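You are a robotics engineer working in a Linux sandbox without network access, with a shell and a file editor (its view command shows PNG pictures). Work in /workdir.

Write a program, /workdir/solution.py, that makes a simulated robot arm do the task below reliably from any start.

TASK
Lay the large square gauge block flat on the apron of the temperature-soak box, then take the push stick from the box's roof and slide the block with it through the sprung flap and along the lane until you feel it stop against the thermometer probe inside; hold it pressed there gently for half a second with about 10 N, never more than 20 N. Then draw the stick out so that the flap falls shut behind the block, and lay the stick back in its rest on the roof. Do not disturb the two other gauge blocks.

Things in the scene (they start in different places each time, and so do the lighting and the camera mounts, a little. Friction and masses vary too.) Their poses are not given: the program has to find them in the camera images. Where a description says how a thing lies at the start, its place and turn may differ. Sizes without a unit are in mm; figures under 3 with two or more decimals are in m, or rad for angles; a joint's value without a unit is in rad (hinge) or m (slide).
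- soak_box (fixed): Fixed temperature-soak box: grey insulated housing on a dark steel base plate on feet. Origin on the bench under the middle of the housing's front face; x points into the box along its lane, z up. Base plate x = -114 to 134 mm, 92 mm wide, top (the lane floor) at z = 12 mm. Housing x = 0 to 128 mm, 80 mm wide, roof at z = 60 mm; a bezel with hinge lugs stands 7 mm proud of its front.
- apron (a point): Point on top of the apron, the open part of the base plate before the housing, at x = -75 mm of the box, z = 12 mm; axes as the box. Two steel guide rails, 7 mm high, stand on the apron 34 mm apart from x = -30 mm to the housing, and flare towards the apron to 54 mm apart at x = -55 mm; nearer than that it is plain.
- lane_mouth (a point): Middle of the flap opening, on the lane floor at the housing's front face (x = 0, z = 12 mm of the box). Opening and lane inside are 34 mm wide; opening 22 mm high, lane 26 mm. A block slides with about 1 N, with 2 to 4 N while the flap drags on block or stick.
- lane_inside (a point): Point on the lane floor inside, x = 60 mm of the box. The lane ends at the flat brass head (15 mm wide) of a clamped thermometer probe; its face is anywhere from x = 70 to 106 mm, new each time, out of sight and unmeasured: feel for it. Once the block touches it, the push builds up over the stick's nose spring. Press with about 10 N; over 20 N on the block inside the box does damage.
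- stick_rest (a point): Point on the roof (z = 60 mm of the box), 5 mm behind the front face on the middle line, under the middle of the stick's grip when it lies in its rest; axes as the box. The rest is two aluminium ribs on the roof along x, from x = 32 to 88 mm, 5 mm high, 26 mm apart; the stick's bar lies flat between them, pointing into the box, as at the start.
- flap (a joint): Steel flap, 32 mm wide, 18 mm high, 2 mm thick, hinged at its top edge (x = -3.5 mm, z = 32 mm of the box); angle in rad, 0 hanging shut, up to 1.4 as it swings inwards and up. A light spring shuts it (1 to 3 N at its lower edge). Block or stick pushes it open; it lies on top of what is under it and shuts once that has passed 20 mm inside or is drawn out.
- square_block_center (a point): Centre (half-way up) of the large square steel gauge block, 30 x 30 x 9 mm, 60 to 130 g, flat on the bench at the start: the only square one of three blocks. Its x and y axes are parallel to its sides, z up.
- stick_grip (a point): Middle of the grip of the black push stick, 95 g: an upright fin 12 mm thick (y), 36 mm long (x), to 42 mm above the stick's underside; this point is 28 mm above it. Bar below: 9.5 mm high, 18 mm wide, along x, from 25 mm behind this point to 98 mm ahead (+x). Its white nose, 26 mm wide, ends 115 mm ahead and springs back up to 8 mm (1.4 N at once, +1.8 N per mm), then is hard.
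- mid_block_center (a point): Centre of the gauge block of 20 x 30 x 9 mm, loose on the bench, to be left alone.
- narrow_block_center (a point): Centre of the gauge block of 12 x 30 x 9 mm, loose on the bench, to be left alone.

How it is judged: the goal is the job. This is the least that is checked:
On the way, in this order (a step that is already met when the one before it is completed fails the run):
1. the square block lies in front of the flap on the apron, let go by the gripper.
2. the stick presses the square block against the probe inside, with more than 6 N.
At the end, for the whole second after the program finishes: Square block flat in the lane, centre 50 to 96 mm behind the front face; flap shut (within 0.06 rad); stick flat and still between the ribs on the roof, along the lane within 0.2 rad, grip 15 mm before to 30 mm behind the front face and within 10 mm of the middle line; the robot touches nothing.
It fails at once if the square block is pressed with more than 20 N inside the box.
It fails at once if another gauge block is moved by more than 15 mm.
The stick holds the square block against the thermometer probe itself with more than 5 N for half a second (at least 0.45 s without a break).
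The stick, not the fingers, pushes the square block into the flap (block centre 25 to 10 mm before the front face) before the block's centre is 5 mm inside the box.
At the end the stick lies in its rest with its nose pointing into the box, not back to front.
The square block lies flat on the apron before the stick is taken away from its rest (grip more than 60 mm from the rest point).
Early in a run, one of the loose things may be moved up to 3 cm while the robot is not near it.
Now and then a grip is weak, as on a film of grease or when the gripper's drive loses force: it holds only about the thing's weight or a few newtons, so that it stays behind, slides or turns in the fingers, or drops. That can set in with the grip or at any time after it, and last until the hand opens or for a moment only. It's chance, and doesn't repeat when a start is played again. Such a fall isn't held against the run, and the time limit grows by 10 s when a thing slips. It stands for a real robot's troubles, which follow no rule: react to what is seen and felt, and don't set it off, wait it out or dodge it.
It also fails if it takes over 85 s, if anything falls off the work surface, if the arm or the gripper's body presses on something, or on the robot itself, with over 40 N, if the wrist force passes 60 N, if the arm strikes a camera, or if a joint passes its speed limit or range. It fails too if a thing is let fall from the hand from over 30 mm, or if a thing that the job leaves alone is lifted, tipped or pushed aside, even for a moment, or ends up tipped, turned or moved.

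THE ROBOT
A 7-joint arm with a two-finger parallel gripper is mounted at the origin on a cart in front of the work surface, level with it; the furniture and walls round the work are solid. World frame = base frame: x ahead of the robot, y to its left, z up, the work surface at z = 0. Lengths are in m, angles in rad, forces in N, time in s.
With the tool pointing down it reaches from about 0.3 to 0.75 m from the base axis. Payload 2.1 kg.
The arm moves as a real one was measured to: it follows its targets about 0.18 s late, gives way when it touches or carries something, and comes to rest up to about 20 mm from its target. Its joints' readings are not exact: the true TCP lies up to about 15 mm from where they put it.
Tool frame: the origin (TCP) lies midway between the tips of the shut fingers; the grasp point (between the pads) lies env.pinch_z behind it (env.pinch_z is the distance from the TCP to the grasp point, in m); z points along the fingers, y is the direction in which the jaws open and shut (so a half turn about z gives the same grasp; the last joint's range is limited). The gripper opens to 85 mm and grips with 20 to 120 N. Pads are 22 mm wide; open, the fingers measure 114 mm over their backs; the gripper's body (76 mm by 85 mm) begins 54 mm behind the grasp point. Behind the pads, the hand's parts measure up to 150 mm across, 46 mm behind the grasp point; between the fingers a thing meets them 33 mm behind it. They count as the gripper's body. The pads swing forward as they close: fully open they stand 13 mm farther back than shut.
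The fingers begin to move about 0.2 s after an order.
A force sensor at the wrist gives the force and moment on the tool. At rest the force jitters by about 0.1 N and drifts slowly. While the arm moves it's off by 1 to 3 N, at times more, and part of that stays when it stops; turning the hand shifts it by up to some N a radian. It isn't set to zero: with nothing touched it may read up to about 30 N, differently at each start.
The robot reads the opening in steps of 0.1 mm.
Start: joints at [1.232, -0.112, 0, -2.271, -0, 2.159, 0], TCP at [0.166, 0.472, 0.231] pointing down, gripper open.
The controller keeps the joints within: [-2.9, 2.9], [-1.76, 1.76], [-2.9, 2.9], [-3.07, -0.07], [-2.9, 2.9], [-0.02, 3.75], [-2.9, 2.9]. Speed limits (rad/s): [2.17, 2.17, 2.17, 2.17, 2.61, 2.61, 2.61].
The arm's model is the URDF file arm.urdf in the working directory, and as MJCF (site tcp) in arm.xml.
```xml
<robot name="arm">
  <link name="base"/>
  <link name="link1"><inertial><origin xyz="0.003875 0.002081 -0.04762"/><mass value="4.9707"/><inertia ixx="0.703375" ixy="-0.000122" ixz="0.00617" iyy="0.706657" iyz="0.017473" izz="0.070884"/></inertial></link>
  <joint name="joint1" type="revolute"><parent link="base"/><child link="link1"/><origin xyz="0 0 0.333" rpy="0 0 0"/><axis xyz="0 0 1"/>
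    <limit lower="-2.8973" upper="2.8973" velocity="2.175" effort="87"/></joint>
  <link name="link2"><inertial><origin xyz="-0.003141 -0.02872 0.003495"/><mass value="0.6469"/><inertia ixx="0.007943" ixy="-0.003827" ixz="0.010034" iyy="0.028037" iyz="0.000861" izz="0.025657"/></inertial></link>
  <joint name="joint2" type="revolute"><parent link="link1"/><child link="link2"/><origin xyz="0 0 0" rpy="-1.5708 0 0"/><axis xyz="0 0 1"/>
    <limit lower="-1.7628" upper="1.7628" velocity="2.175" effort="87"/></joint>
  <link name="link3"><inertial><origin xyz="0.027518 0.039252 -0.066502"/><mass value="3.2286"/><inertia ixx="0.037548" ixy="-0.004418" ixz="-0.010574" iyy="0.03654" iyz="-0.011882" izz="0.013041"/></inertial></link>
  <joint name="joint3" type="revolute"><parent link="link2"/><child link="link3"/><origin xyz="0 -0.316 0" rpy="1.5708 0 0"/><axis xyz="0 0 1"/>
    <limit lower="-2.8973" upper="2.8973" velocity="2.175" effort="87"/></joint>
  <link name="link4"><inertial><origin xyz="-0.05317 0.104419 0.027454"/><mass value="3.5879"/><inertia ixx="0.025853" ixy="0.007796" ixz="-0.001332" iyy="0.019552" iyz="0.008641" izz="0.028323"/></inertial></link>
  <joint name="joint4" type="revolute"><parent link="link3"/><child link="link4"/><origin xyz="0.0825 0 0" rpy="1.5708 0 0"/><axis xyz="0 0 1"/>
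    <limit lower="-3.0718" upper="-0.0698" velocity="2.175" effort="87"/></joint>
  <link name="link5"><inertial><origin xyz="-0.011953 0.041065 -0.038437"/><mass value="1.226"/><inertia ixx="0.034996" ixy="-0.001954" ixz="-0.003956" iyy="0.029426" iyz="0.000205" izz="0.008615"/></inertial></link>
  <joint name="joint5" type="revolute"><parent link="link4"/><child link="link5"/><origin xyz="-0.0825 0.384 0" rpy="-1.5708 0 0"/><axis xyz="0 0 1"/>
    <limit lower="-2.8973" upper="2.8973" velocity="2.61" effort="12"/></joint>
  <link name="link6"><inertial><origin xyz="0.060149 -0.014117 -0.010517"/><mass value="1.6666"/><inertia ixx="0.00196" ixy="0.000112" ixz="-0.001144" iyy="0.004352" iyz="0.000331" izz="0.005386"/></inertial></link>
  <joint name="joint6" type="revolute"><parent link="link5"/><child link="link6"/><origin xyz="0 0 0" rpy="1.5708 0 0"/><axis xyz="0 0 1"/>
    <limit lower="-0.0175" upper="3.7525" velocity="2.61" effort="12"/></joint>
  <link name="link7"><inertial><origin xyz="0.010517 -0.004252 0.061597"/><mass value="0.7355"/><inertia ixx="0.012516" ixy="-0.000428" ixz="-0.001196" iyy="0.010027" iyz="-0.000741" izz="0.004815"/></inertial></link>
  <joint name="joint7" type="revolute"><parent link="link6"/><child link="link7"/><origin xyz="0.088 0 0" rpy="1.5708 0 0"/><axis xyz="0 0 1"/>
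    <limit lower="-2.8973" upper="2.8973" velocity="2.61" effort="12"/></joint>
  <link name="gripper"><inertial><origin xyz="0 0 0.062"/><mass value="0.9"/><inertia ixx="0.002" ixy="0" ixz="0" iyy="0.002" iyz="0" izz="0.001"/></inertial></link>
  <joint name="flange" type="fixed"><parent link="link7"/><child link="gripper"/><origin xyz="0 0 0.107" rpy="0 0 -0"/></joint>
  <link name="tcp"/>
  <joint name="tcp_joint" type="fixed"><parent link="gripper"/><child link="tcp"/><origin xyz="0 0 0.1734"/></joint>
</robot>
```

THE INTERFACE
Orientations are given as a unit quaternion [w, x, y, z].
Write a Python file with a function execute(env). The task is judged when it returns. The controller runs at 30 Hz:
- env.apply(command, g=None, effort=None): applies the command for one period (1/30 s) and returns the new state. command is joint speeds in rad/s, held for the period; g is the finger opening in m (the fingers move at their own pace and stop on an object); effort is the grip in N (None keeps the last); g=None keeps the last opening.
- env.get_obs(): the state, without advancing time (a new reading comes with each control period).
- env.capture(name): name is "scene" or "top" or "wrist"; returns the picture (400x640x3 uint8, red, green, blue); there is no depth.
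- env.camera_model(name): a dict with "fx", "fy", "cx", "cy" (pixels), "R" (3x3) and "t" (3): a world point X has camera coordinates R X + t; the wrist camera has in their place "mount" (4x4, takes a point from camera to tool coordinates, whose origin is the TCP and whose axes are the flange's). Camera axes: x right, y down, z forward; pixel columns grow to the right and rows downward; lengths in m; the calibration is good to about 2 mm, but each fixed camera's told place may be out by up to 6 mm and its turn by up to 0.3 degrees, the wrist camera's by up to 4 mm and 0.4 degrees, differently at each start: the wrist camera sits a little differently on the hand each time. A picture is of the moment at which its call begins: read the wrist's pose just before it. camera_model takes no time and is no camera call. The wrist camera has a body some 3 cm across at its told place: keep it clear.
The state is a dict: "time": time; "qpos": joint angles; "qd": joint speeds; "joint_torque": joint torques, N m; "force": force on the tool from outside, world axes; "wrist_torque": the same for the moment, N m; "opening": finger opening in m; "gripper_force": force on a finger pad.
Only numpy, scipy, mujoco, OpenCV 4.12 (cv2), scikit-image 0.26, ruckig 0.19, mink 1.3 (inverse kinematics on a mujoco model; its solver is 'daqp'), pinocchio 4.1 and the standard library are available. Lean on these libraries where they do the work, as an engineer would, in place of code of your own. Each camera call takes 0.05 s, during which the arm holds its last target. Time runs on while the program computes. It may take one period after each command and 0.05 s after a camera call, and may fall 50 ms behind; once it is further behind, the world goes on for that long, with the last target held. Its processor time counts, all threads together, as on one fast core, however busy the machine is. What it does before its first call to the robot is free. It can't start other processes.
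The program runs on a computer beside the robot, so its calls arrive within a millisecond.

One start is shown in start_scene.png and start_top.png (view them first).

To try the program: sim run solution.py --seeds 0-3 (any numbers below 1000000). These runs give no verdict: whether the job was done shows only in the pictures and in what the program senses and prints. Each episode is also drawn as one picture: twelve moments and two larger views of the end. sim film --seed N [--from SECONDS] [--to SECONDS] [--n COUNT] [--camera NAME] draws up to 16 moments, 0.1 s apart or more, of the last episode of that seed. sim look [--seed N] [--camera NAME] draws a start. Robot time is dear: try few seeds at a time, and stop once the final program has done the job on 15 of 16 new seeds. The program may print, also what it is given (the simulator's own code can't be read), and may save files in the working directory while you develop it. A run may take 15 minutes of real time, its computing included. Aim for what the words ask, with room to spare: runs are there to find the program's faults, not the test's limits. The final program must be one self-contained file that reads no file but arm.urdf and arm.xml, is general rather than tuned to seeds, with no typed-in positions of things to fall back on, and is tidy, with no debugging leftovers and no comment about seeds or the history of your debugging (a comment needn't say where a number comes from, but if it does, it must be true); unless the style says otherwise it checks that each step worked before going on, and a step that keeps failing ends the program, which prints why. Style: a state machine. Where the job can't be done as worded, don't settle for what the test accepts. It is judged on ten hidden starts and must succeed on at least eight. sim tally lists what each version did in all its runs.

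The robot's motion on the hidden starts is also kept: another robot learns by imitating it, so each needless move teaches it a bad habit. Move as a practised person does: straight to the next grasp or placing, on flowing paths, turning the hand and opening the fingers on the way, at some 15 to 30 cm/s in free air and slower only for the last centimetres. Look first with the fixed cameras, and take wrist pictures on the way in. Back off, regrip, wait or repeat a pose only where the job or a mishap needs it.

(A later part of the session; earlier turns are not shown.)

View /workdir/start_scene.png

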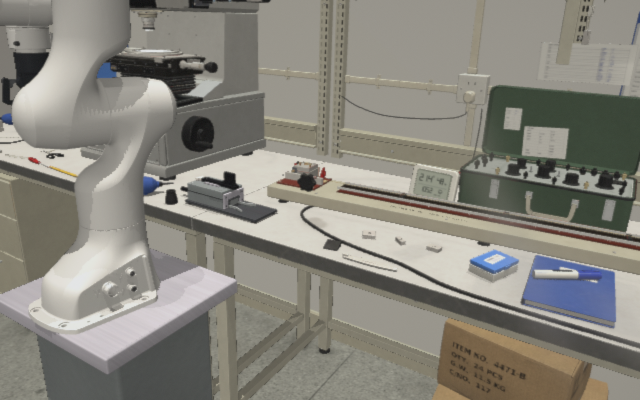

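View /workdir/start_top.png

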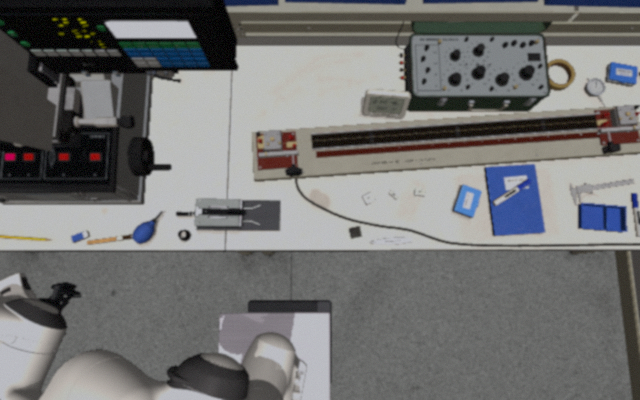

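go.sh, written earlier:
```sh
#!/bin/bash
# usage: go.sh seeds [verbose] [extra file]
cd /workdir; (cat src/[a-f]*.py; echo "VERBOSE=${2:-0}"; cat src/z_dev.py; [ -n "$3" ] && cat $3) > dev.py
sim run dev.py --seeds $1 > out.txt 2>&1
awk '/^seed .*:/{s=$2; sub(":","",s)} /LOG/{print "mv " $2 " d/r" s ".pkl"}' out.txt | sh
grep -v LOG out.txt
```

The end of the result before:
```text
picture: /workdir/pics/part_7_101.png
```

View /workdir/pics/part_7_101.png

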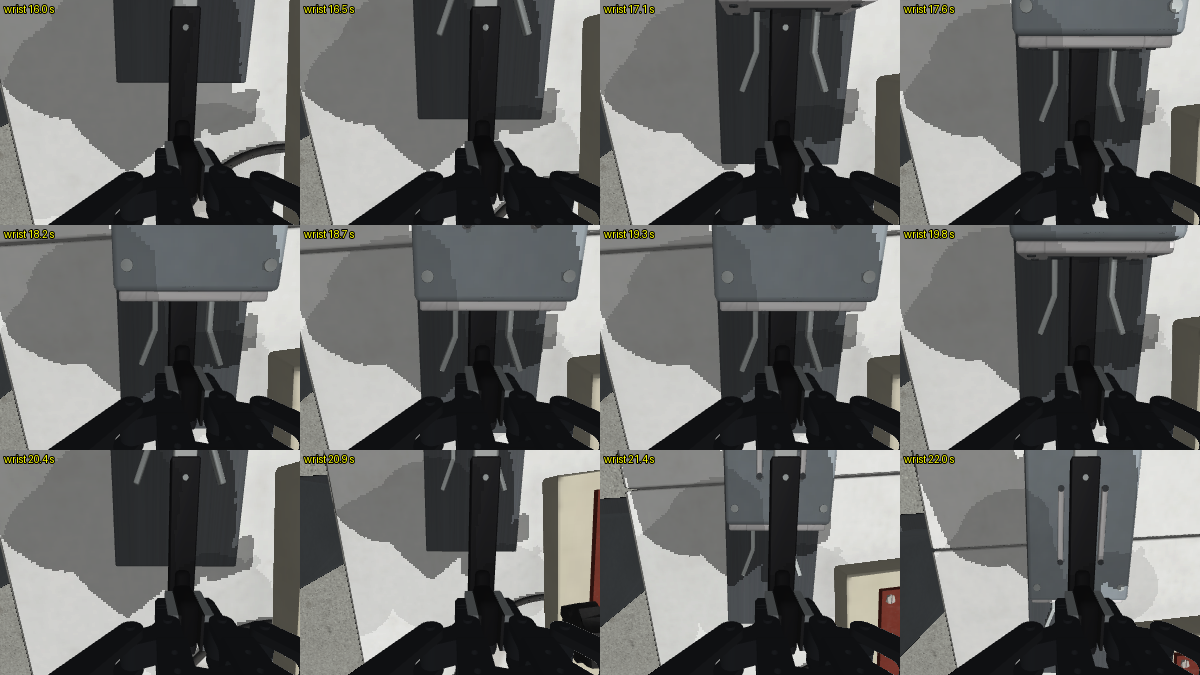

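```bash
cd /workdir; f(){ sim run solution.py --seeds $1 | cut -c1-160 | grep -v "printed:\| s  \(survey\|fly_to\|place_block\|leave_block\|take_stick\|grip_stick\|line_up\|push\|press\|draw_out\|lay_back\|leave_stick\|grasp_block\|approach\)"; }; f 104-109
```

```text
seed 104: ran (24.92 s, 0.41 s of it while the program computed)
  peaks (forces smoothed over 0.04 s; joint_speed as a share of its limit): {'wrist_N': 10.71, 'joint_speed': 0.38}
             pressed with 9.6 N, probe at about x = 82 mm
    Done: the block is in the box and the stick is back in its rest.
seed 105: ran (34.39 s, 0.36 s of it while the program computed)
  peaks (forces smoothed over 0.04 s; joint_speed as a share of its limit): {'wrist_N': 10.7, 'joint_speed': 0.56}
      4.7 s  pull_block_out
             pressed with 10.0 N, probe at about x = 83 mm
    Done: the block is in the box and the stick is back in its rest.
seed 106: ran (37.11 s, 0.41 s of it while the program computed)
  peaks (forces smoothed over 0.04 s; joint_speed as a share of its limit): {'wrist_N': 10.44, 'joint_speed': 0.5}
      5.5 s  pull_block_out
             pressed with 9.7 N, probe at about x = 104 mm
    Done: the block is in the box and the stick is back in its rest.
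seed 107: ran (26.45 s, 0.37 s of it while the program computed)
  peaks (forces smoothed over 0.04 s; joint_speed as a share of its limit): {'wrist_N': 10.54, 'joint_speed': 0.61}
             pressed with 10.1 N, probe at about x = 87 mm
    Done: the block is in the box and the stick is back in its rest.
seed 108: ran (24.22 s, 0.33 s of it while the program computed)
  peaks (forces smoothed over 0.04 s; joint_speed as a share of its limit): {'wrist_N': 10.42, 'joint_speed': 0.54}
             pressed with 9.3 N, probe at about x = 78 mm
    Done: the block is in the box and the stick is back in its rest.
seed 109: ran (25.87 s, 0.36 s of it while the program computed)
  peaks (forces smoothed over 0.04 s; joint_speed as a share of its limit): {'wrist_N': 10.58, 'joint_speed': 0.37}
             pressed with 9.5 N, probe at about x = 91 mm
    Done: the block is in the box and the stick is back in its rest.
seed 104 drawn, picture: /workdir/pics/film_60_104.png
seed 105 drawn, picture: /workdir/pics/film_60_105.png
seed 106 drawn, picture: /workdir/pics/film_60_106.png
seed 107 drawn, picture: /workdir/pics/film_60_107.png
seed 108 drawn, picture: /workdir/pics/film_60_108.png
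seed 109 drawn, picture: /workdir/pics/film_60_109.png
6 run
```

```bash
cd /workdir; sim film --seed 105 --from 4 --to 16 --n 16 --camera wrist; sim film --seed 106 --from 4 --to 17 --n 16 --camera wrist
```

View /workdir/pics/part_8_105.png

View /workdir/pics/part_9_106.png

```text
picture: /workdir/pics/part_8_105.png
picture: /workdir/pics/part_9_106.png
```

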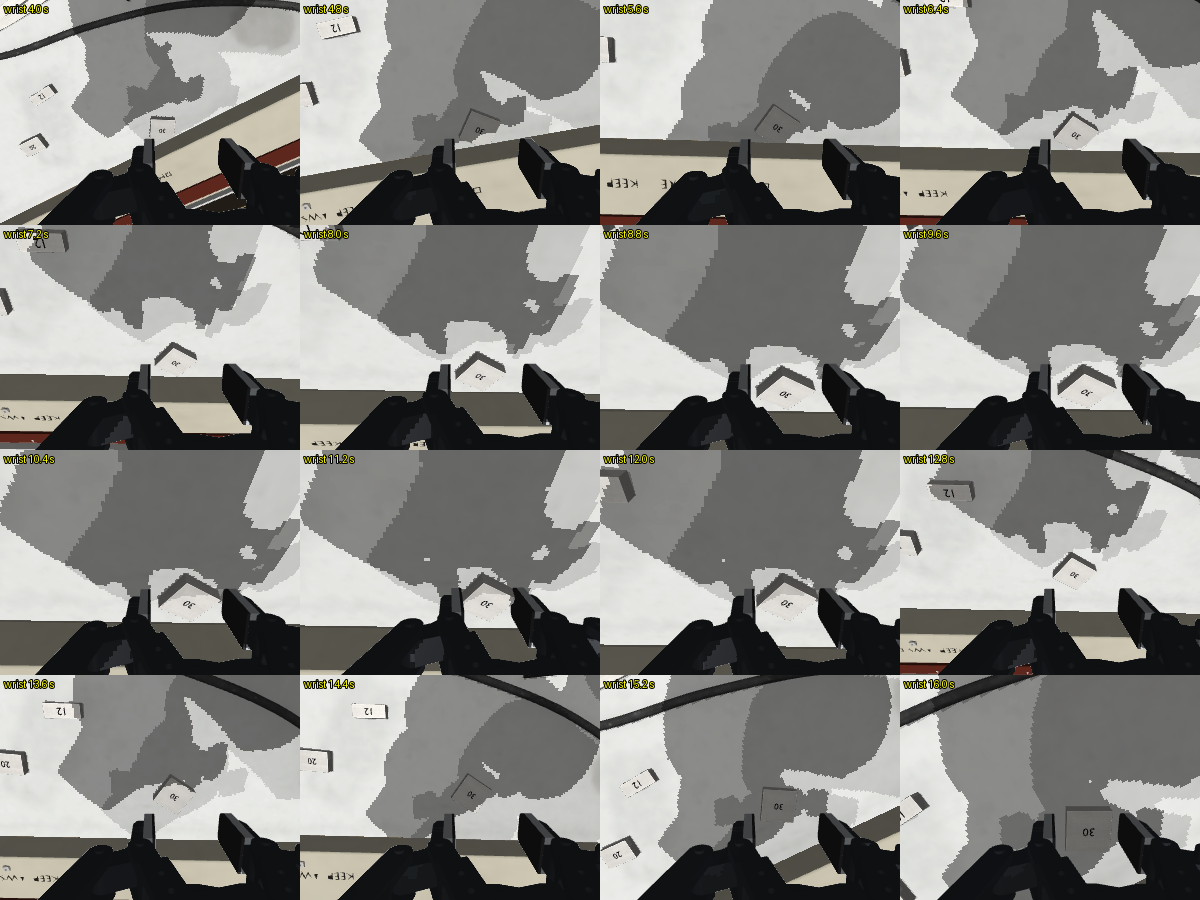

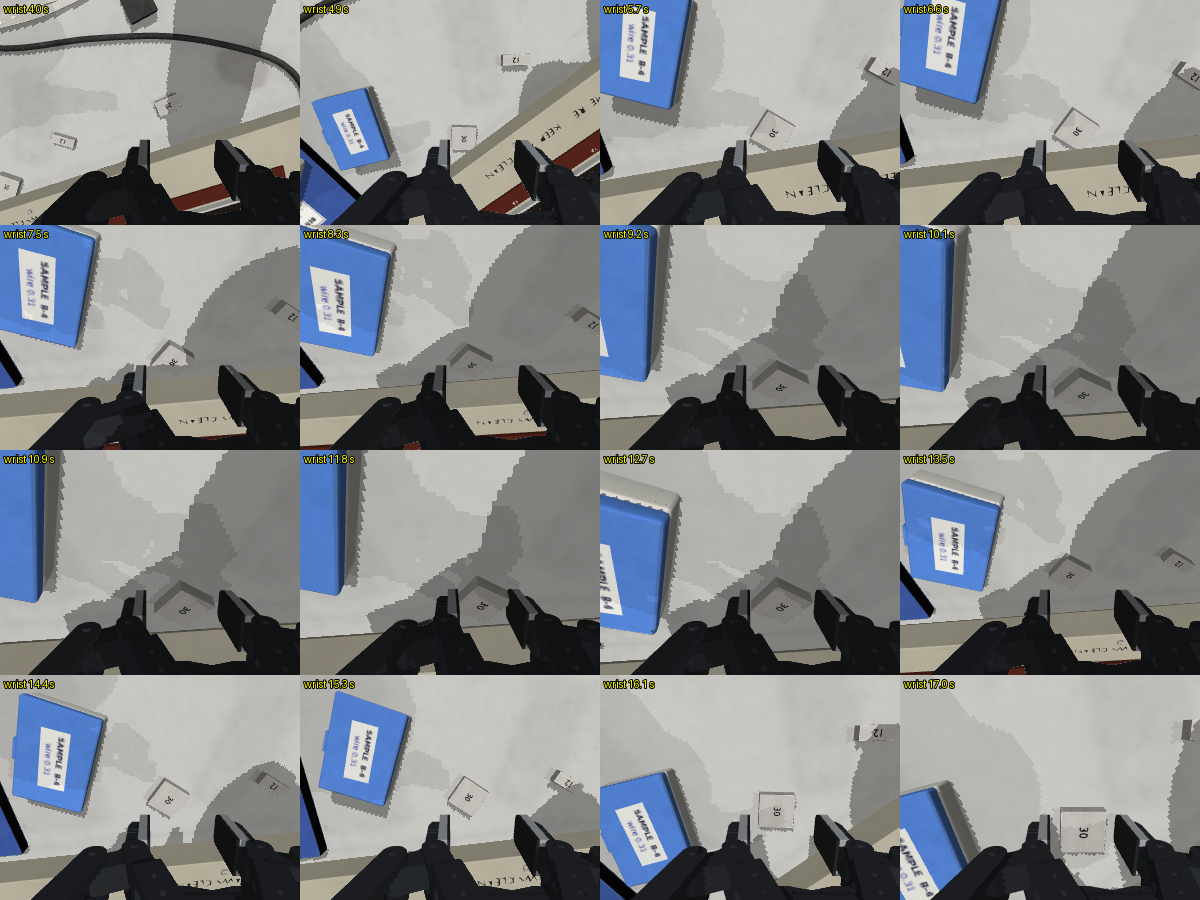

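```bash
cd /workdir; sim run solution.py --seeds 110-115 > fin.txt; cut -c1-160 fin.txt | grep -v "printed:\| s  \(survey\|fly_to\|place_block\|leave_block\|take_stick\|grip_stick\|line_up\|push\|press\|draw_out\|lay_back\|leave_stick\|grasp_block\|approach\)"
```

```text
seed 110: ran (25.04 s, 0.42 s of it while the program computed)
  peaks (forces smoothed over 0.04 s; joint_speed as a share of its limit): {'wrist_N': 10.59, 'joint_speed': 0.46}
             pressed with 9.6 N, probe at about x = 78 mm
    Done: the block is in the box and the stick is back in its rest.
seed 111: ran (23.98 s, 0.42 s of it while the program computed)
  peaks (forces smoothed over 0.04 s; joint_speed as a share of its limit): {'wrist_N': 32.68, 'joint_speed': 0.56}
             the square block slipped out of the fingers
      7.4 s  search_block
             the fingers landed on something beside the square block
     11.2 s  retry_grasp
             the square block slipped out of the fingers
     16.3 s  search_block
             the hand met something with 19 N
             the hand met something with 26 N
    Stopped: place_block failed 4 times; the last time, the hand met something with 26 N.
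seed 112: ran (25.78 s, 0.42 s of it while the program computed)
  peaks (forces smoothed over 0.04 s; joint_speed as a share of its limit): {'wrist_N': 10.42, 'joint_speed': 0.4}
             the grip on the stick gave way
     13.9 s  recheck_hold
             pressed with 9.2 N, probe at about x = 71 mm
    Done: the block is in the box and the stick is back in its rest.
seed 113: ran (11.09 s, 0.38 s of it while the program computed)
  peaks (forces smoothed over 0.04 s; joint_speed as a share of its limit): {'wrist_N': 17.81, 'joint_speed': 0.31}
             the hand met something with 12 N
             the hand met something with 13 N
             the hand met something with 14 N
             the hand met something with 15 N
    Stopped: place_block failed 4 times; the last time, the hand met something with 15 N.
seed 114: ran (27.68 s, 0.33 s of it while the program computed)
  peaks (forces smoothed over 0.04 s; joint_speed as a share of its limit): {'wrist_N': 10.48, 'joint_speed': 0.64}
             pressed with 9.7 N, probe at about x = 91 mm
    Done: the block is in the box and the stick is back in its rest.
seed 115: ran (24.14 s, 0.34 s of it while the program computed)
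  peaks (forces smoothed over 0.04 s; joint_speed as a share of its limit): {'wrist_N': 10.46, 'joint_speed': 0.48}
             pressed with 9.5 N, probe at about x = 69 mm
    Done: the block is in the box and the stick is back in its rest.
seed 110 drawn, picture: /workdir/pics/film_66_110.png
seed 111 drawn, picture: /workdir/pics/film_66_111.png
seed 112 drawn, picture: /workdir/pics/film_66_112.png
seed 113 drawn, picture: /workdir/pics/film_66_113.png
seed 114 drawn, picture: /workdir/pics/film_66_114.png
seed 115 drawn, picture: /workdir/pics/film_66_115.png
6 run
```

```bash
cd /workdir; awk '/^seed 111:|^seed 113:/{p=1} /^seed 112|^seed 114/{p=0} p' fin.txt | grep -v drawn | cut -c1-120; sim film --seed 113 --from 4 --to 9 --n 12 --camera wrist; sim film --seed 111 --from 5.5 --to 22 --n 16 --camera wrist
```

View /workdir/pics/part_10_113.png

View /workdir/pics/part_11_111.png

```text
seed 111: ran (23.98 s, 0.42 s of it while the program computed)
  peaks (forces smoothed over 0.04 s; joint_speed as a share of its limit): {'wrist_N': 32.68, 'joint_speed': 0.56}
  printed:
      0.0 s  survey
      0.6 s  fly_to_block
      4.7 s  approach_block
      5.5 s  grasp_block
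      7.0 s  place_block
             the square block slipped out of the fingers
      7.4 s  search_block
      9.3 s  approach_block
      9.9 s  grasp_block
             the fingers landed on something beside the square block
     11.2 s  retry_grasp
     12.9 s  approach_block
     14.3 s  grasp_block
     15.9 s  place_block
             the square block slipped out of the fingers
     16.3 s  search_block
     18.2 s  approach_block
     18.8 s  grasp_block
     20.6 s  place_block
             the hand met something with 19 N
     22.0 s  place_block
             the hand met something with 26 N
    Stopped: place_block failed 4 times; the last time, the hand met something with 26 N.
seed 113: ran (11.09 s, 0.38 s of it while the program computed)
  peaks (forces smoothed over 0.04 s; joint_speed as a share of its limit): {'wrist_N': 17.81, 'joint_speed': 0.31}
  printed:
      0.0 s  survey
      0.6 s  fly_to_block
      3.8 s  approach_block
      4.5 s  grasp_block
      6.3 s  place_block
             the hand met something with 12 N
      6.9 s  place_block
             the hand met something with 13 N
      7.7 s  place_block
             the hand met something with 14 N
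      8.6 s  place_block
             the hand met something with 15 N
    Stopped: place_block failed 4 times; the last time, the hand met something with 15 N.
picture: /workdir/pics/part_10_113.png
picture: /workdir/pics/part_11_111.png
```

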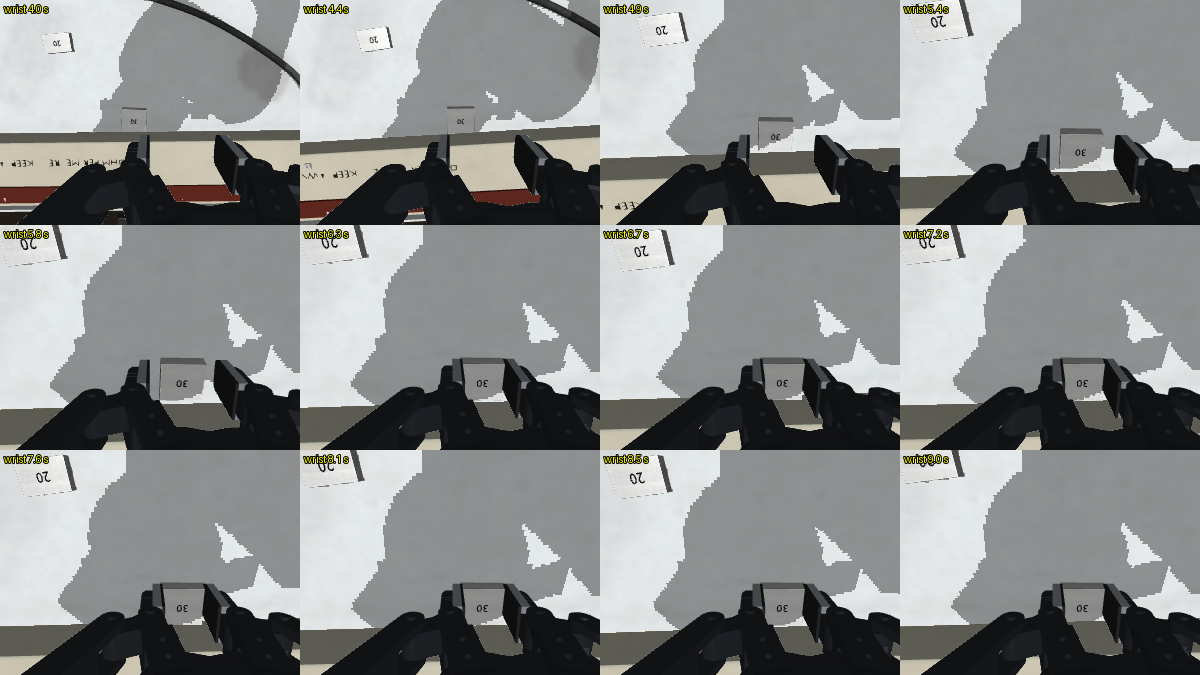

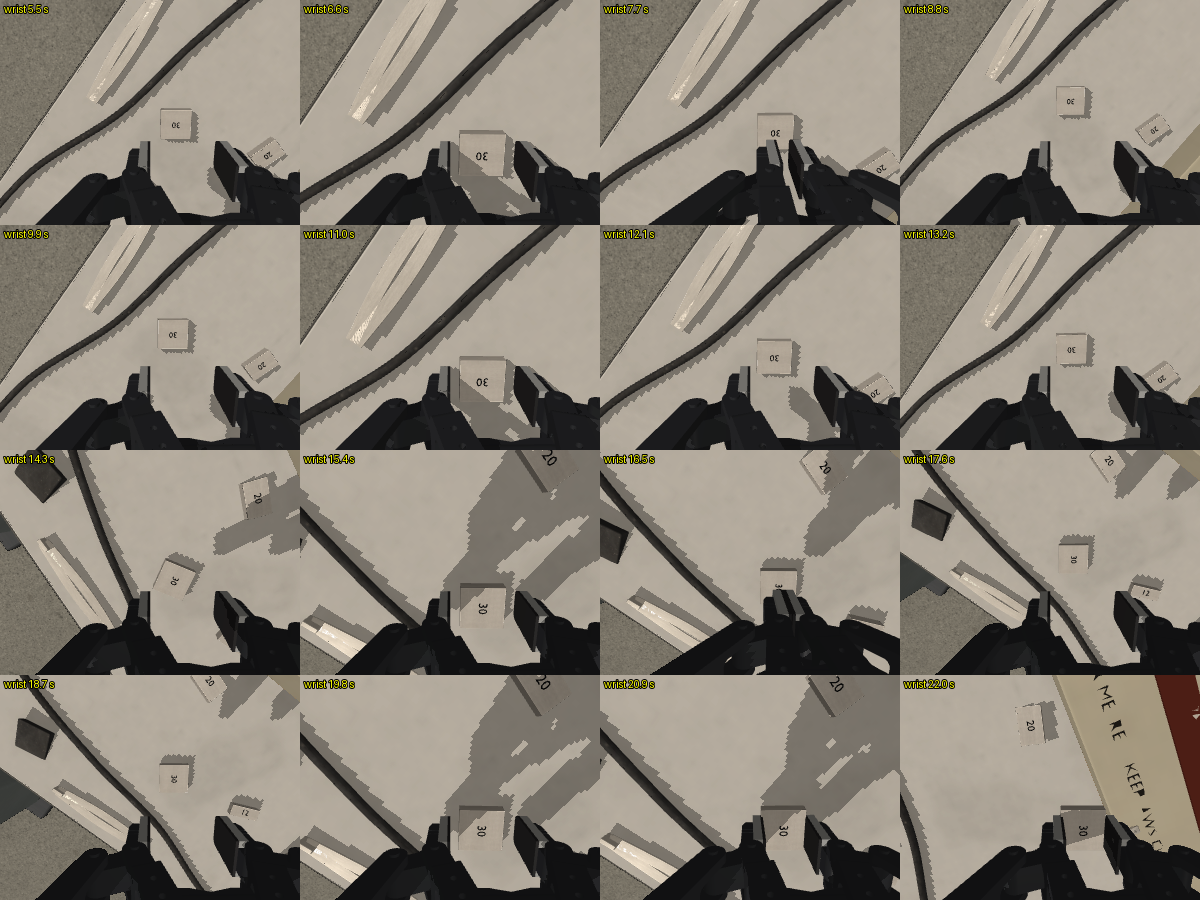

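```bash
cd /workdir; sim film --seed 111 --from 20.4 --to 23 --n 6 --camera top; N=60 ./go.sh 111 | head -50; OMP_NUM_THREADS=1 python v6.py 111 6.2 10 | cut -c1-110
```

View /workdir/pics/part_12_111.png

```text
picture: /workdir/pics/part_12_111.png
seed 111: ran (28.82 s, 0.4 s of it while the program computed)
  peaks (forces smoothed over 0.04 s; joint_speed as a share of its limit): {'wrist_N': 33.19, 'joint_speed': 0.62}
  printed:
      0.0 s  survey
      0.6 s  fly_to_block
       plain [2.225 0.    0.    0.045 0.   ] room 48.0 cost 0.7 [2.225 0.    0.    0.045 0.   ]
         fit 3.98 box False ('0.47', 89)
         fit 4.27 box False ('0.11', 55)
      4.7 s  approach_block
       plain [2.225 0.    0.    0.045 0.   ] room 48.0 cost 0.0 [2.225 0.    0.    0.045 0.   ]
       labels 4.8 30 0.92 0.03 -18,11 | 12 0.92 0.17 5,-78 | 20 0.90 0.05 81,44 |
       plain [2.231 0.    0.    0.045 0.   ] room 79.2 cost 0.0 [2.231 0.    0.    0.045 0.   ]
       labels 5.0 30 0.94 0.05 1,-0 |
       plain [2.222 0.    0.    0.045 0.   ] room 85.0 cost 0.0 [2.222 0.    0.    0.045 0.   ]
       labels 5.2 30 0.96 0.03 1,-1 |
       plain [2.231 0.    0.    0.045 0.   ] room 88.3 cost 0.0 [2.231 0.    0.    0.045 0.   ]
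       room [0.088 0.   ] [2.231 0.    0.    0.045 0.   ]
      5.4 s  grasp_block
       labels 5.9 30 0.96 0.07 1,-0 |
             the fingers landed on something beside the square block
      6.7 s  retry_grasp
      8.3 s  approach_block
       plain [0.657 0.    0.    0.045 0.   ] room 89.3 cost 9.1 [0.657 0.    0.    0.045 0.   ]
       labels 8.4 30 0.95 0.05 -0,-0 | 20 0.97 0.08 99,33 |
       plain [0.655 0.    0.    0.045 0.   ] room 96.2 cost 6.0 [0.655 0.    0.    0.045 0.   ]
       labels 8.6 30 0.97 0.08 0,-0 |
       plain [0.656 0.    0.    0.045 0.   ] room 96.2 cost 6.0 [0.656 0.    0.    0.045 0.   ]
       labels 8.9 30 0.97 0.08 -0,-0 |
       plain [0.653 0.    0.    0.045 0.   ] room 109.0 cost 6.0 [0.653 0.    0.    0.045 0.   ]
       labels 9.1 30 0.96 0.06 -0,-0 |
       plain [0.655 0.    0.    0.045 0.   ] room 108.4 cost 6.0 [0.655 0.    0.    0.045 0.   ]
       labels 9.4 30 0.97 0.07 -0,-0 |
       plain [0.657 0.    0.    0.045 0.   ] room 90.5 cost 6.0 [0.657 0.    0.    0.045 0.   ]
       labels 9.6 30 0.97 0.06 -0,-0 |
       plain [0.651 0.    0.    0.045 0.   ] room 74.0 cost 6.0 [0.651 0.    0.    0.045 0.   ]
       room [0.074 0.006] [0.651 0.    0.    0.045 0.   ]
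      9.8 s  grasp_block
       labels 10.2 30 0.97 0.07 -1,-0 |
             the fingers landed on something beside the square block
     11.1 s  retry_grasp
     12.8 s  approach_block
       plain [0.647 0.    0.    0.045 0.   ] room 75.4 cost 21.0 [0.647 0.    0.    0.045 1.   ]
       labels 12.8 30 0.96 0.06 1,-0 | 20 0.97 0.10 99,32 |
       plain [0.655 0.    0.    0.045 0.   ] room 96.2 cost 21.0 [0.655 0.    0.    0.045 1.   ]
       labels 13.1 30 0.96 0.06 -0,0 |
       plain [0.656 0.    0.    0.045 0.   ] room 95.4 cost 21.0 [0.656 0.    0.    0.045 1.   ]
       room [0.095 0.008] [0.656 0.    0.    0.045 1.   ]
     13.2 s  pull_block_out
       touch 4.967171786187381
       reached [-1.264 -1.277  0.162]
6.25 [ 0.2 -0.9  9.8] [ 2.23 -0.    0.  ] err [-0.3 -0.6 -3.3] [-3.1  0.4  2.4] [-0.   0.1 -0.   0.  -0.   0. 
6.32 [ 0.1 -0.8  8.1] [ 2.23 -0.    0.  ] err [-0.5 -0.5 -2.5] [-3.2  0.   2.1] [ 0.  0. -0.  0.  0.  0.  0.] 
6.38 [-0.  -0.7  6.5] [ 2.23 -0.    0.  ] err [-0.7 -0.4 -2. ] [-4.7  2.7 15.1] [-0.  0.  0.  0. -0.  0. -0.] 
6.45 [ 0.3 -1.   6.6] [2.23 0.   0.  ] err [-0.5 -0.6  0.6] [-3.9  1.1  5.4] [-0.  0.  0. -0.  0.  0. -0.] 45.
6.52 [ 0.5 -1.1  7. ] [2.23 0.   0.  ] err [-0.3 -0.8  2.6] [-3.3  0.4  1.2] [-0. -0.  0. -0.  0. -0. -0.] 45.
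6.58 [ 1.2 -1.7  8.8] [2.23 0.   0.  ] err [ 0.5 -1.3  4.7] [-2.2  0.1  2.5] [ 0.  -0.1  0.   0.   0.  -0.  -0
6.65 [ 1.5 -2.  10. ] [ 2.23  0.01 -0.  ] err [ 1.3 -1.4  3.1] [-3.1  0.5  2.8] [ 0. -0. -0.  0.  0. -0. -0.] 
6.72 [ 1.4 -1.9  9.9] [ 2.23  0.01 -0.  ] err [ 1.4 -1.2  1.8] [-3.   0.4  2.1] [-0.  0.  0. -0. -0. -0. -0.] 
6.78 [ 1.3 -1.8  9.5] [2.23 0.   0.  ] err [ 1.3 -1.1  1.5] [-2.9  0.4  2. ] [ 0.  0. -0. -0. -0. -0.  0.] 45.
6.85 [ 1.2 -1.8  9.3] [2.23 0.   0.  ] err [ 1.2 -1.1  1.3] [-2.9  0.1  2.2] [-0. -0.  0. -0.  0.  0.  0.] 45.
6.92 [ 1.2 -1.7  9.3] [2.23 0.   0.  ] err [ 1.2 -1.   1.3] [-2.8  0.1  2. ] [-0. -0.  0.  0.  0. -0. -0.] 45.
6.98 [ 1.2 -1.7  9.3] [2.23 0.   0.  ] err [ 1.2 -1.   1.3] [-2.9  0.2  2.2] [-0.  0.  0.  0.  0. -0. -0.] 45.
7.05 [ 1.2 -1.7  9.3] [2.23 0.   0.  ] err [ 1.2 -1.   1.3] [-3.   0.3  2. ] [-0. -0.  0. -0. -0.  0.  0.] 45.
7.12 [ 1.2 -1.8  9.6] [2.23 0.   0.  ] err [ 1.2 -1.1  1.5] [-2.9 -0.   1.4] [-0. -0.  0. -0. -0. -0.  0.] 45.
7.18 [ 1.3 -1.8 11.7] [2.23 0.   0.  ] err [ 1.3 -1.2  3. ] [-3.1  0.4  0.8] [ 0.  -0.1  0.   0.  -0.  -0.1 -0
7.25 [ 1.6 -2.1 16.4] [2.23 0.   0.  ] err [ 1.6 -1.4  5.3] [-3.2 -0.   1.3] [ 0.  -0.2 -0.  -0.   0.  -0.2 -0
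7.32 [ 1.8 -2.2 23.8] [2.23 0.   0.  ] err [ 1.8 -1.5  7.8] [-2.3  0.5  1. ] [-0.  -0.3 -0.  -0.  -0.  -0.2 -0
7.38 [ 1.7 -2.2 32.7] [2.23 0.   0.  ] err [ 1.7 -1.5  9.6] [-2.9 -0.   1.6] [ 0.  -0.3 -0.  -0.   0.  -0.3 -0
7.45 [ 1.3 -1.9 41.9] [2.23 0.   0.  ] err [ 1.3 -1.2 10.4] [-3.2  0.2  3. ] [-0.  -0.3 -0.  -0.  -0.  -0.3 -0
7.52 [ 1.  -1.6 50.3] [2.23 0.   0.  ] err [ 1.  -0.9 10.1] [-3.1  0.3  2.6] [-0.  -0.2  0.  -0.   0.  -0.2 -0
7.58 [ 0.7 -1.3 56.8] [2.23 0.   0.  ] err [ 0.7 -0.6  8.5] [-3.4  0.2  2.7] [ 0.  -0.2 -0.  -0.   0.  -0.2 -0
7.65 [ 0.5 -1.2 60.8] [2.23 0.   0.  ] err [ 0.5 -0.5  6.4] [-4.   0.3  2.6] [-0.  -0.1 -0.  -0.   0.  -0.1 -0
7.72 [ 0.5 -1.2 62.8] [2.23 0.   0.  ] err [ 0.5 -0.5  4.3] [-3.1  0.2  2.8] [-0. -0.  0.  0. -0. -0. -0.] 45.
7.78 [ 0.6 -1.2 63.9] [2.23 0.   0.  ] err [ 0.5 -0.5  3. ] [-3.2  0.2  2.2] [ 0. -0.  0. -0.  0. -0.  0.] 45.
7.85 [ 0.6 -1.2 65.5] [2.23 0.   0.  ] err [ 0.5 -0.6  2.7] [-3.   0.1  2.1] [ 0.  -0.1  0.  -0.  -0.  -0.1  0
7.92 [ 0.5 -1.1 68.1] [2.23 0.   0.  ] err [ 0.2 -0.5  2.8] [-2.7 -0.2  1.8] [-0.  -0.1 -0.   0.  -0.  -0.1  0
7.98 [ 0.3 -1.  71.4] [2.23 0.   0.  ] err [-0.1 -0.4  3. ] [-2.8 -0.6  2. ] [ 0.  -0.1  0.  -0.  -0.  -0.1  0
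8.05 [ 0.1 -0.8 74.8] [2.23 0.   0.  ] err [-0.4 -0.4  3.1] [-3.4  0.5  2. ] [-0.  -0.1  0.  -0.   0.  -0.1  0
8.12 [ 0.  -0.8 77.7] [2.23 0.   0.  ] err [-0.6 -0.3  3. ] [-3.2  0.   2.1] [ 0.  -0.1  0.   0.  -0.  -0.1 -0
8.18 [-0.1 -0.7 79.7] [2.23 0.   0.  ] err [-0.7 -0.3  2.4] [-2.9 -0.3  2.4] [-0. -0. -0. -0. -0. -0. -0.] 45.
8.25 [-0.1 -0.7 80.4] [2.23 0.   0.  ] err [-0.8 -0.3  1.5] [-3.1  0.1  2.8] [-0. -0.  0.  0. -0.  0. -0.] 45.
8.32 [-0.1 -0.6 80.2] [2.23 0.   0.  ] err [-0.9 -0.3  0.5] [-3.1 -0.1  1.9] [ 0.  0. -0. -0. -0. -0. -0.] 45.
8.38 [-0.3 -0.5 79.9] [ 2.23 -0.    0.  ] err [-1.1 -0.2 -0.1] [-3.1  0.   2.1] [ 0.  0. -0. -0. -0.  0.  0.] 
8.50 [-0.3 -0.3 79.4] [ 2.23 -0.    0.  ] err [-1.1  0.  -0.6] [-2.8 -0.   1.8] [-0.   0.   0.  -0.  -0.  -0. 
8.57 [-0.3 -0.2 79.3] [ 2.22 -0.    0.  ] err [-1.1  0.2 -0.7] [-2.7  0.2  1.9] [-0.   0.   0.   0.  -0.   0. 
8.63 [-0.4 -0.  78.9] [ 2.19 -0.    0.  ] err [-1.2  0.3 -0.9] [-3.1  0.2  1.7] [ 0.   0.  -0.  -0.  -0.   0. 
8.75 [-0.8  0.4 77. ] [ 2.1 -0.   0. ] err [-1.6  0.7 -1.9] [-3.7  0.7  2.7] [-0.   0.  -0.  -0.  -0.   0.   0
8.82 [-0.8  0.4 75.5] [ 2.05 -0.    0.  ] err [-1.6  0.7 -2.6] [-3.  -0.2  2.4] [-0.   0.  -0.  -0.   0.   0.1
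8.88 [-0.7  0.2 74. ] [ 1.97 -0.    0.  ] err [-1.4  0.6 -3. ] [-4.3  0.6  1.8] [0.  0.  0.  0.  0.  0.  1.2] 
9.00 [-0.5  0.4 71.7] [ 1.83 -0.    0.  ] err [-1.2  0.5 -3. ] [-4.3  1.   2.1] [ 0.  0.  0.  0. -0.  0.  1.] 
9.07 [-0.5  0.4 70.8] [ 1.76 -0.    0.  ] err [-1.1  0.6 -2.8] [-4.  2.  3.] [ 0.   0.  -0.  -0.  -0.   0.   1
9.13 [-0.3  0.3 70.1] [ 1.69 -0.    0.  ] err [-0.9  0.5 -2.4] [-4.7  1.3  2.7] [ 0.   0.   0.   0.  -0.   0. 
9.25 [ 0.   0.4 68.3] [ 1.56 -0.    0.  ] err [-0.6  0.4 -2. ] [-4.3  0.5  3.1] [-0.  0. -0.  0. -0.  0.  1.] 
9.32 [ 0.   0.4 67.1] [ 1.49 -0.    0.  ] err [-0.6  0.5 -2. ] [-4.7  1.6  3.2] [ 0.   0.  -0.  -0.  -0.   0. 
9.38 [ 0.1  0.3 66. ] [ 1.41 -0.    0.  ] err [-0.5  0.4 -2.1] [-5.1  2.4  2.1] [ 0.   0.   0.  -0.   0.   0. 
9.50 [ 0.3  0.4 63.8] [ 1.28 -0.    0.  ] err [-0.3  0.4 -2.1] [-5.4  1.8  1.9] [ 0.  0.  0. -0. -0.  0.  1.] 
9.57 [ 0.3  0.4 62.7] [ 1.21 -0.    0.  ] err [-0.2  0.4 -2.1] [-4.7  2.3  2. ] [ 0.  0.  0. -0.  0.  0.  1.] 
9.63 [ 0.2  0.5 61.8] [ 1.14 -0.    0.  ] err [-0.2  0.5 -2. ] [-3.7  2.5  1.4] [ 0.   0.  -0.  -0.   0.   0. 
9.75 [ 0.   0.9 59.8] [1.01 0.   0.  ] err [-0.3  0.7 -1.7] [-4.5  3.6  2.5] [-0.   0.  -0.  -0.   0.   0.   0
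9.82 [-0.1  1.  58.8] [0.94 0.   0.  ] err [-0.3  0.8 -1.7] [-4.   3.3  2.7] [-0.   0.  -0.  -0.   0.   0.   1
9.88 [-0.1  0.9 57.6] [0.87 0.   0.  ] err [-0.2  0.8 -1.7] [-4.3  3.8  2.7] [-0.   0.   0.  -0.   0.   0.   1
9.95 [-0.2  0.9 55.6] [0.79 0.   0.  ] err [-0.1  0.8 -2.5] [-3.3  4.2  3. ] [ 0.   0.1  0.   0.  -0.   0.1  1
```

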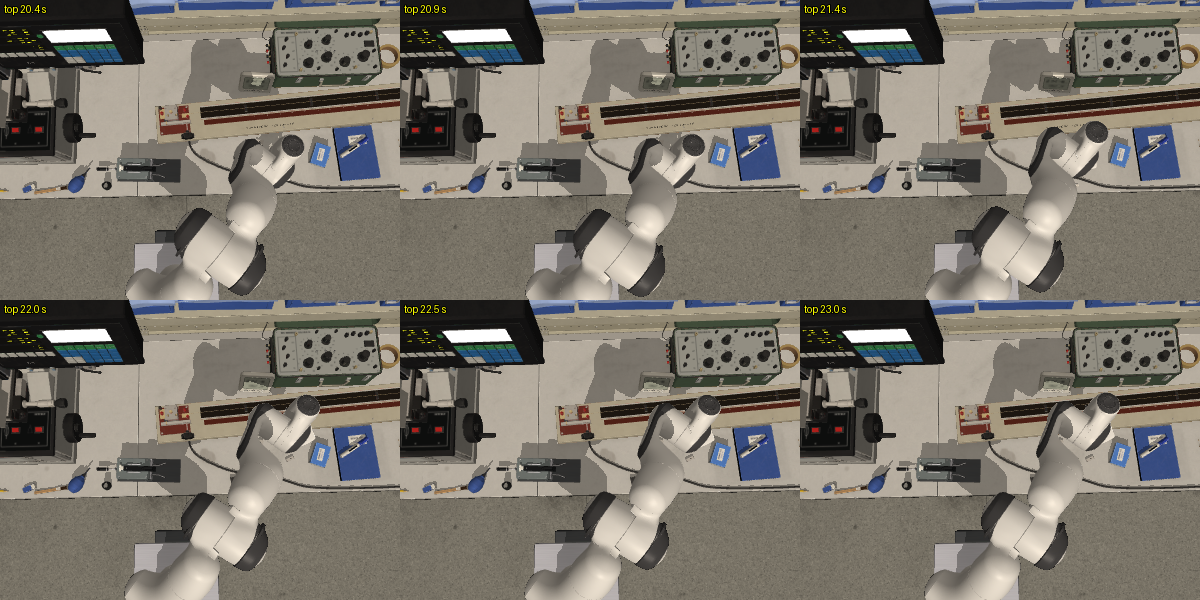

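```bash
cd /workdir; cat > v9.py <<'E'
from show import *
c,l,p=load(111); im=p[0]['im']; b=BenchMap(im,Camera(c['top']),.009); T,q=find_box(b); print(T[:3,3],angles(T),q)
v=cv2.cvtColor(np.clip(b.shade*220,0,255).astype(np.uint8),cv2.COLOR_GRAY2BGR); v[~b.in_reach,0]=120
cv2.polylines(v,[np.rint((carry(T,corners(PLATE)[[1,3,7,5]])[:,:2]-b.corner[:2])/b.STEP).astype(np.int32)],True,(0,0,255))
v=cv2.resize(v.transpose(1,0,2)[::-1,::-1],None,fx=1.7,fy=1.7)
cv2.imwrite('m.png',np.vstack([v,cv2.resize(im[...,::-1],(v.shape[1],800))]))
E
OMP_NUM_THREADS=1 python v9.py
```

View /workdir/m.png

```text
[ 0.66 -0.25  0.  ] [1.57 0.   0.  ] 0.7115992903709412
```

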